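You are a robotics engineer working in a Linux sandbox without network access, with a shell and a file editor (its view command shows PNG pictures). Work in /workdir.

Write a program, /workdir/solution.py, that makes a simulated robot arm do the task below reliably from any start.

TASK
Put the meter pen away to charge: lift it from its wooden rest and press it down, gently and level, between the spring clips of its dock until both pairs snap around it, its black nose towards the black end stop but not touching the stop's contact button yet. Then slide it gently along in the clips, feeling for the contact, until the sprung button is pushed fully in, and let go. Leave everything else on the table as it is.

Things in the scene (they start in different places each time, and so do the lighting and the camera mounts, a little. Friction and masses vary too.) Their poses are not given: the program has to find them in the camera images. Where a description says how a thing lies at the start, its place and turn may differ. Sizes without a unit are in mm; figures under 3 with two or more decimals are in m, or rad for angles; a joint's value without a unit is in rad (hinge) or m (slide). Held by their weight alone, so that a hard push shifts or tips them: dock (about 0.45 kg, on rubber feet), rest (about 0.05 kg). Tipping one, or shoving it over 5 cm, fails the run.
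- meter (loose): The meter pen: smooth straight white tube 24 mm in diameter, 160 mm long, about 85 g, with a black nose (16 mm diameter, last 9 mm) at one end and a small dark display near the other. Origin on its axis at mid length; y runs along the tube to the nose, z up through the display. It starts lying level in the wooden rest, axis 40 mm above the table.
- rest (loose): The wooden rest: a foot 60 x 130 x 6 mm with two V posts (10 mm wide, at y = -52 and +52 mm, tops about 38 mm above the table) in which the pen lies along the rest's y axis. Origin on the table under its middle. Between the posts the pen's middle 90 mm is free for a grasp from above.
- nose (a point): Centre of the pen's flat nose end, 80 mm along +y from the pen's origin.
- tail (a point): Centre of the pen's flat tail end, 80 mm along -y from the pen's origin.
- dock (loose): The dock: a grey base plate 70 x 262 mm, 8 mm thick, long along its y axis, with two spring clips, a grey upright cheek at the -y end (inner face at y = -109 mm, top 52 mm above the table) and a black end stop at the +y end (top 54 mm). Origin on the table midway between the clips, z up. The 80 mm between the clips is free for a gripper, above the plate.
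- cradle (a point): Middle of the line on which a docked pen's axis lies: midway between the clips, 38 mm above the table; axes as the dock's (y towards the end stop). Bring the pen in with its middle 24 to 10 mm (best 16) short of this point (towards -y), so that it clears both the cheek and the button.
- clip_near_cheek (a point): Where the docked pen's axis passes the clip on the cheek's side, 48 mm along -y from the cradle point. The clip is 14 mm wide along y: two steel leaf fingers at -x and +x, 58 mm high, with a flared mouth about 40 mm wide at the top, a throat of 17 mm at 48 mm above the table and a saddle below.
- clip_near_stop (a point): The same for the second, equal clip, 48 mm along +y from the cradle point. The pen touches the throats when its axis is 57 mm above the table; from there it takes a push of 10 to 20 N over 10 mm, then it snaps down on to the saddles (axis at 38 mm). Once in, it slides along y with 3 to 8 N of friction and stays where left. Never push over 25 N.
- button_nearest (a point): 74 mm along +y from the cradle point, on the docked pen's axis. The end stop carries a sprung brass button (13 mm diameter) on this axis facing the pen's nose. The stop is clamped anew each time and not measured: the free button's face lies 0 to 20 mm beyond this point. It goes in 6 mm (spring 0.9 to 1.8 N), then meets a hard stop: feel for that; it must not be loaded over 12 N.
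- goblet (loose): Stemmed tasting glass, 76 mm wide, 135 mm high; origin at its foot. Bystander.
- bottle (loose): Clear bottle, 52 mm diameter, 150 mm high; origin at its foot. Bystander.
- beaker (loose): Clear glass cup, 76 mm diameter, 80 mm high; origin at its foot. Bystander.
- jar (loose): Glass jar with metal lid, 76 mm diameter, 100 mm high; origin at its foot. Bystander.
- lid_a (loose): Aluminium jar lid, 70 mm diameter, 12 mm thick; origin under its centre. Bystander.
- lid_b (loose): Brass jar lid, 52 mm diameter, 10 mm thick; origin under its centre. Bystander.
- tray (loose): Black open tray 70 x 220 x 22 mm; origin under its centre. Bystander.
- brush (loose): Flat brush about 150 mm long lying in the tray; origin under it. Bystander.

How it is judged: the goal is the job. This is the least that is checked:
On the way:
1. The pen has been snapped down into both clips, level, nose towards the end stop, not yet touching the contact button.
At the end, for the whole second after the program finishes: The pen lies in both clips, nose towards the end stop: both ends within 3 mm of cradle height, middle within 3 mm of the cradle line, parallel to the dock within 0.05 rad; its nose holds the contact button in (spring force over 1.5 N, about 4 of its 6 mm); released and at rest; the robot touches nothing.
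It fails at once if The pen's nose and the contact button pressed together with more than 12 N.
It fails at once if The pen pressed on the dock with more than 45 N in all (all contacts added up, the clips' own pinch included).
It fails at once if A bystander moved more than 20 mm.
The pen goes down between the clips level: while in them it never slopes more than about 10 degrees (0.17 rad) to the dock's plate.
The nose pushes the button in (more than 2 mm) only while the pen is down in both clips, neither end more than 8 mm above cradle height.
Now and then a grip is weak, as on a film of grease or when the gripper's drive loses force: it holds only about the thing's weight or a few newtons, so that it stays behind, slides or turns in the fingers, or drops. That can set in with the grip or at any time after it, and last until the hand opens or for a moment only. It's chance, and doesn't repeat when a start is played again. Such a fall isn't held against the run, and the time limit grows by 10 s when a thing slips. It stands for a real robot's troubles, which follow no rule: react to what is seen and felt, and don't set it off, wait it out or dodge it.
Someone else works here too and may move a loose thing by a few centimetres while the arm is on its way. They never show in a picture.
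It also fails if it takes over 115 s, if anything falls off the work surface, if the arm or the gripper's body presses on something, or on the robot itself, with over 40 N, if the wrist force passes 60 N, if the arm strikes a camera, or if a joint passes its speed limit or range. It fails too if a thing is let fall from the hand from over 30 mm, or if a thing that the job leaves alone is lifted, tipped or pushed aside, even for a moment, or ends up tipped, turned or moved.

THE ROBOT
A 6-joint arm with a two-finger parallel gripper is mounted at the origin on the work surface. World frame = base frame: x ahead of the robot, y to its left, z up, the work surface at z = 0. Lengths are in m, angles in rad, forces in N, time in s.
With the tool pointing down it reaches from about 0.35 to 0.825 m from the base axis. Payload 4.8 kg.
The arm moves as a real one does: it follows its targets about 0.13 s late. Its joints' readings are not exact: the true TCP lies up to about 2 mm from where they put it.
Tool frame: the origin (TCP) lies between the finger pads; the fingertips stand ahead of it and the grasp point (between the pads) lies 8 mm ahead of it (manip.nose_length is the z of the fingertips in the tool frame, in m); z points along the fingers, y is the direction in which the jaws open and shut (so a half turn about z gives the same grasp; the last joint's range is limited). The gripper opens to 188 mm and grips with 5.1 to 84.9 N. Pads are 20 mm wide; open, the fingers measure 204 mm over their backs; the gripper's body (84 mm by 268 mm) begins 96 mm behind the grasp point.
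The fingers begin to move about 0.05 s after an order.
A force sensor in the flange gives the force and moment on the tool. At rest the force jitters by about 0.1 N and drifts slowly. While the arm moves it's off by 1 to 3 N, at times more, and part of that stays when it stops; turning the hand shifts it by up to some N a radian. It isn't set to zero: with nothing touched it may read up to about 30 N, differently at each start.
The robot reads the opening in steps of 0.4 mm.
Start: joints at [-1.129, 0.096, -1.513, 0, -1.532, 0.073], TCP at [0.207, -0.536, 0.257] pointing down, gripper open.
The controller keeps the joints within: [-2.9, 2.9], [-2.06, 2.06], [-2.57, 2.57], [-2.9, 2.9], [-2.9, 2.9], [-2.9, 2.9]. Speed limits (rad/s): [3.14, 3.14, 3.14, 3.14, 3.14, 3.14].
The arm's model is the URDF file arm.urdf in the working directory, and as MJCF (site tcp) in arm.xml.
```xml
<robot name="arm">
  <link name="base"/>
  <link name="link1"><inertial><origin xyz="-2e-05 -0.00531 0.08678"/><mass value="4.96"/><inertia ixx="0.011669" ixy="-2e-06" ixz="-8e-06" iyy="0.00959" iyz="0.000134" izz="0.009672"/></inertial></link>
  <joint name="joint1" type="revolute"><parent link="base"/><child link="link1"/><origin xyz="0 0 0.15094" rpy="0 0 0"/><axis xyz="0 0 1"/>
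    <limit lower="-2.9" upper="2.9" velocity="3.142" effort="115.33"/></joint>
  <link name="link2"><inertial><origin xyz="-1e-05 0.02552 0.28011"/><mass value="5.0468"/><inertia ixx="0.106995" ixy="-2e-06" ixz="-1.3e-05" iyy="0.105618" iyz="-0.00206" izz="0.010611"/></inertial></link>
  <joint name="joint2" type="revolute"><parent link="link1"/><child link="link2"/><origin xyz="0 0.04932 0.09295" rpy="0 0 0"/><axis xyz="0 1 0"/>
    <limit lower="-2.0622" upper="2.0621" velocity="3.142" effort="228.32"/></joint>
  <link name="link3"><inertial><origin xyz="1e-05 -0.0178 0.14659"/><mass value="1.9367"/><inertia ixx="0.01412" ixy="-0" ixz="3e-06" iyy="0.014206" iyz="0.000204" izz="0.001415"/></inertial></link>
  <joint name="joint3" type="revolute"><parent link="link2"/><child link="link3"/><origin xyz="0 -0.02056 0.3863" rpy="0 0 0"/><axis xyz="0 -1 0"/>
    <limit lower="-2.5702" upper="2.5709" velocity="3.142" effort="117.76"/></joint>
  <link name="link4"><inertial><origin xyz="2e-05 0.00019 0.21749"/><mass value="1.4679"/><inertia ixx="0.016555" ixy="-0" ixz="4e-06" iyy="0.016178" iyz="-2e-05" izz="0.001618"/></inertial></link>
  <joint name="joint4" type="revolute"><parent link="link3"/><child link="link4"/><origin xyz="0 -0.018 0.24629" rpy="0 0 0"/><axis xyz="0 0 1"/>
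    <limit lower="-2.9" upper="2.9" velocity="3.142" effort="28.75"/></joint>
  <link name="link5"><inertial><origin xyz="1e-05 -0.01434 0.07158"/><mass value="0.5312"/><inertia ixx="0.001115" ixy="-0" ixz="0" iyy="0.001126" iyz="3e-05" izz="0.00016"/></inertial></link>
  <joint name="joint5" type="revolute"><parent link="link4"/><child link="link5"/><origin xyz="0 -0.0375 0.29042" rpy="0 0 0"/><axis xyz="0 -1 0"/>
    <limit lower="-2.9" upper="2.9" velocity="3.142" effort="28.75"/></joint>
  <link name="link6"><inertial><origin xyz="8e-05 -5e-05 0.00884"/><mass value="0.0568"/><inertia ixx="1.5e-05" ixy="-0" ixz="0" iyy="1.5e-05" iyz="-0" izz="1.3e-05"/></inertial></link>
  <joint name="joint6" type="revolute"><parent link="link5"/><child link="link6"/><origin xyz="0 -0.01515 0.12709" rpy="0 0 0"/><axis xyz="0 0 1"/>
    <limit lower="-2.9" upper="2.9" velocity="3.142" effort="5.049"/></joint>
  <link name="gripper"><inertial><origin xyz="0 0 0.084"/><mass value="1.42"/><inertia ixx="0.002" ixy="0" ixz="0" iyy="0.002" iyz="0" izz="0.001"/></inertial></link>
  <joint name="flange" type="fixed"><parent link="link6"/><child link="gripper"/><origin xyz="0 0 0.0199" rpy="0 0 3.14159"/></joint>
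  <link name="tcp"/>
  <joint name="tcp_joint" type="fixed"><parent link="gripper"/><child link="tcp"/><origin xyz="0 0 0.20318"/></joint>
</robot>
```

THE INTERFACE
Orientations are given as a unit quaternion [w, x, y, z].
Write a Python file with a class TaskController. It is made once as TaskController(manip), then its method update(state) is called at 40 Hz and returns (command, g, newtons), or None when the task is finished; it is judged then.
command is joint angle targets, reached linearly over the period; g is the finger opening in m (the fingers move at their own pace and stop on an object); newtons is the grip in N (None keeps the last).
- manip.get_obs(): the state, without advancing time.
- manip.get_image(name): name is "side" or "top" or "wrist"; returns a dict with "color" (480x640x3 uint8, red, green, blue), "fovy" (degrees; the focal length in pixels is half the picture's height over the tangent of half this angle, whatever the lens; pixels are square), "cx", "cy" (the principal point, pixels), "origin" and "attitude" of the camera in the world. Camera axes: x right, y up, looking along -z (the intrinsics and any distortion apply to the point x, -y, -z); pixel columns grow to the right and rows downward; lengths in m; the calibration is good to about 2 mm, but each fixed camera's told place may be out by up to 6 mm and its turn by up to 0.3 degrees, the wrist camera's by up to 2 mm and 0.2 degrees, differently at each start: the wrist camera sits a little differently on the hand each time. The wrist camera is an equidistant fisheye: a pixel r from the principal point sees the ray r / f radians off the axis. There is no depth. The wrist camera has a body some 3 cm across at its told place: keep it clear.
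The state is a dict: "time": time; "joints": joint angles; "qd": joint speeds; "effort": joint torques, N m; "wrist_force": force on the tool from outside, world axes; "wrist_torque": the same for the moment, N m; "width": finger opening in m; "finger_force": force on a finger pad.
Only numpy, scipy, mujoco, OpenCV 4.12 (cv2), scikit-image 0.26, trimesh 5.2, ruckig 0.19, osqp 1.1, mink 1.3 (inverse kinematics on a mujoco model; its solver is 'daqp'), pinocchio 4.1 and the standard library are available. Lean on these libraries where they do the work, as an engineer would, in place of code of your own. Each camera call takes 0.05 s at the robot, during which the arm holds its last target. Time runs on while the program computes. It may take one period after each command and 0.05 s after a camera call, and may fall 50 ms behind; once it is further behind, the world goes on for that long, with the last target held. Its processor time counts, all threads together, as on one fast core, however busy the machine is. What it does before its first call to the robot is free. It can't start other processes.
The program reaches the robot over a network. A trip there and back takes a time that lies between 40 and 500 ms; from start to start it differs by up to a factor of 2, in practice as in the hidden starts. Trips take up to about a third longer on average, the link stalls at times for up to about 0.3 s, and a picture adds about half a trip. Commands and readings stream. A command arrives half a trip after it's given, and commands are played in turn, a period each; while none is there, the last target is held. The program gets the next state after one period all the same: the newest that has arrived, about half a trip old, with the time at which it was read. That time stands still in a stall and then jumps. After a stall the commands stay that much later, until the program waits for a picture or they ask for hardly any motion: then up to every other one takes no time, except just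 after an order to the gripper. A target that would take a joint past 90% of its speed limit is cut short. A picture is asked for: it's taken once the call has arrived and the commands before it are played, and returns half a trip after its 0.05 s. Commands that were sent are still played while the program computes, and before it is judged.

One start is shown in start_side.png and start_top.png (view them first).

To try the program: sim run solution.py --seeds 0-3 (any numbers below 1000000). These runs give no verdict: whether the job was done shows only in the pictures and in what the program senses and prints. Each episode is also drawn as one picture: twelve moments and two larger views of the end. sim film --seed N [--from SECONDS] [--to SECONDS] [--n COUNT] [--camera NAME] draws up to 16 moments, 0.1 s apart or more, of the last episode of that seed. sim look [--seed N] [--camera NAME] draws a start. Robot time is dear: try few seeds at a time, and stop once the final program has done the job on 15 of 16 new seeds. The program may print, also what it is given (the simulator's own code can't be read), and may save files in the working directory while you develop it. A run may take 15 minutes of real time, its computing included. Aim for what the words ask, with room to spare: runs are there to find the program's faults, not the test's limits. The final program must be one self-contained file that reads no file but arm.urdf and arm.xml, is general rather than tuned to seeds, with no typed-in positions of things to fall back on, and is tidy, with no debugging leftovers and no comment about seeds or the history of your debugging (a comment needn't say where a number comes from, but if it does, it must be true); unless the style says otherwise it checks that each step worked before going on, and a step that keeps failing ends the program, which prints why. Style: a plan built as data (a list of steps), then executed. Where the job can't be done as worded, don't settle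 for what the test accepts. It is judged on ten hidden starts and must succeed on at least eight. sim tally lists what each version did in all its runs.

```bash
cd /workdir; ls -la; cat arm.xml; sim --help
```

View /workdir/start_side.png

View /workdir/start_top.png

```text
total 848
drwxr-xr-x  3 agent agent   4096 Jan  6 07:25 .
drwxr-xr-x 23 root  root    4096 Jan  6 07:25 ..
-rw-r--r--  1 agent agent   3037 Jan  1  1970 arm.urdf
-rw-r--r--  1 agent agent   2080 Jan  1  1970 arm.xml
drwxr-xr-x  2 agent agent   4096 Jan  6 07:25 pics
-rw-r--r--  1 agent agent 458074 Jan  1  1970 start_side.png
-rw-r--r--  1 agent agent 386056 Jan  1  1970 start_top.png
<mujoco model="arm">
  <compiler angle="radian" eulerseq="XYZ"/>
  <worldbody>
    <body name="link1" pos="0 0 0.15094" euler="0 0 0">
      <joint name="joint1" axis="0 0 1" range="-2.9 2.9" armature="0.594"/>
      <inertial pos="-2e-05 -0.00531 0.08678" mass="4.96" fullinertia="0.011669 0.00959 0.009672 -2e-06 -8e-06 0.000134"/>
      <body name="link2" pos="0 0.04932 0.09295" euler="0 0 0">
        <joint name="joint2" axis="0 1 0" range="-2.0622 2.0621" armature="1.31"/>
        <inertial pos="-1e-05 0.02552 0.28011" mass="5.0468" fullinertia="0.106995 0.105618 0.010611 -2e-06 -1.3e-05 -0.00206"/>
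        <body name="link3" pos="0 -0.02056 0.3863" euler="0 0 0">
          <joint name="joint3" axis="0 -1 0" range="-2.5702 2.5709" armature="0.486"/>
          <inertial pos="1e-05 -0.0178 0.14659" mass="1.9367" fullinertia="0.01412 0.014206 0.001415 -0 3e-06 0.000204"/>
          <body name="link4" pos="0 -0.018 0.24629" euler="0 0 0">
            <joint name="joint4" axis="0 0 1" range="-2.9 2.9" armature="0.0469"/>
            <inertial pos="2e-05 0.00019 0.21749" mass="1.4679" fullinertia="0.016555 0.016178 0.001618 -0 4e-06 -2e-05"/>
            <body name="link5" pos="0 -0.0375 0.29042" euler="0 0 0">
              <joint name="joint5" axis="0 -1 0" range="-2.9 2.9" armature="0.0458"/>
              <inertial pos="1e-05 -0.01434 0.07158" mass="0.5312" fullinertia="0.001115 0.001126 0.00016 -0 0 3e-05"/>
              <body name="link6" pos="0 -0.01515 0.12709" euler="0 0 0">
                <joint name="joint6" axis="0 0 1" range="-2.9 2.9" armature="0.00761"/>
                <inertial pos="8e-05 -5e-05 0.00884" mass="0.0568" fullinertia="1.5e-05 1.5e-05 1.3e-05 -0 0 -0"/>
                <body name="gripper" pos="0 0 0.0199" euler="0 0 3.14159">
                  <inertial pos="0 0 0.084" mass="1.42" diaginertia="0.002 0.002 0.001"/>
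                  <site name="tcp" pos="0 0 0.20318"/>
                </body>
              </body>
            </body>
          </body>
        </body>
      </body>
    </body>
  </worldbody>
</mujoco>usage: sim [-h] {run,look,film,tally} ...

positional arguments:
  {run,look,film,tally}

options:
  -h, --help            show this help message and exit
```

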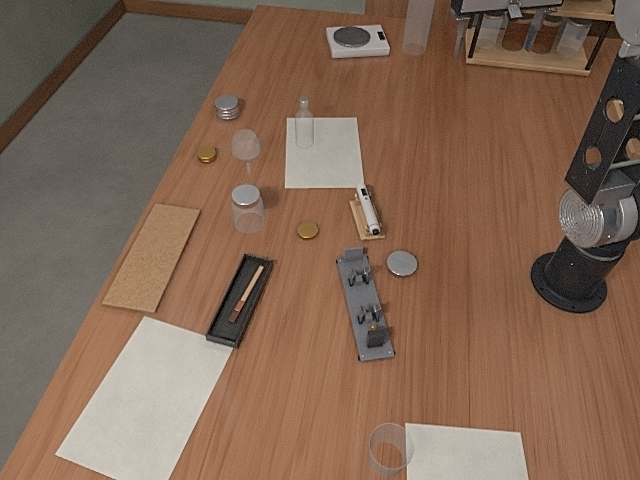

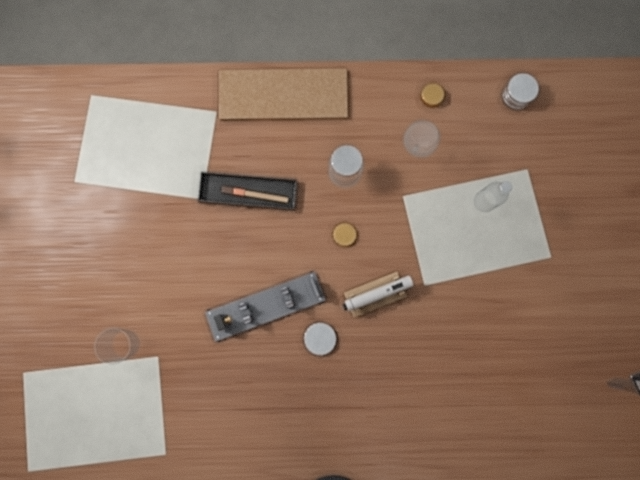

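```bash
cd /workdir; for c in run look film tally; do sim $c --help; done; nproc; ls pics; python -V; for s in 1 2 3 4 5 6; do sim look --seed $s --camera top; done
```

```text
usage: sim run [-h] [--seeds SEEDS] [--film] program

positional arguments:
  program

options:
  -h, --help     show this help message and exit
  --seeds SEEDS
  --film
usage: sim look [-h] [--seed SEED] [--camera CAMERA]

options:
  -h, --help       show this help message and exit
  --seed SEED
  --camera CAMERA
usage: sim film [-h] [--seed SEED] [--from START] [--to STOP] [--n N]
                [--camera CAMERA]

options:
  -h, --help       show this help message and exit
  --seed SEED
  --from START
  --to STOP
  --n N
  --camera CAMERA
usage: sim tally [-h] [program]

positional arguments:
  program

options:
  -h, --help  show this help message and exit
4
Python 3.13.15
picture: /workdir/pics/look_1.png
picture: /workdir/pics/look_2.png
picture: /workdir/pics/look_3.png
picture: /workdir/pics/look_4.png
picture: /workdir/pics/look_5.png
picture: /workdir/pics/look_6.png
```

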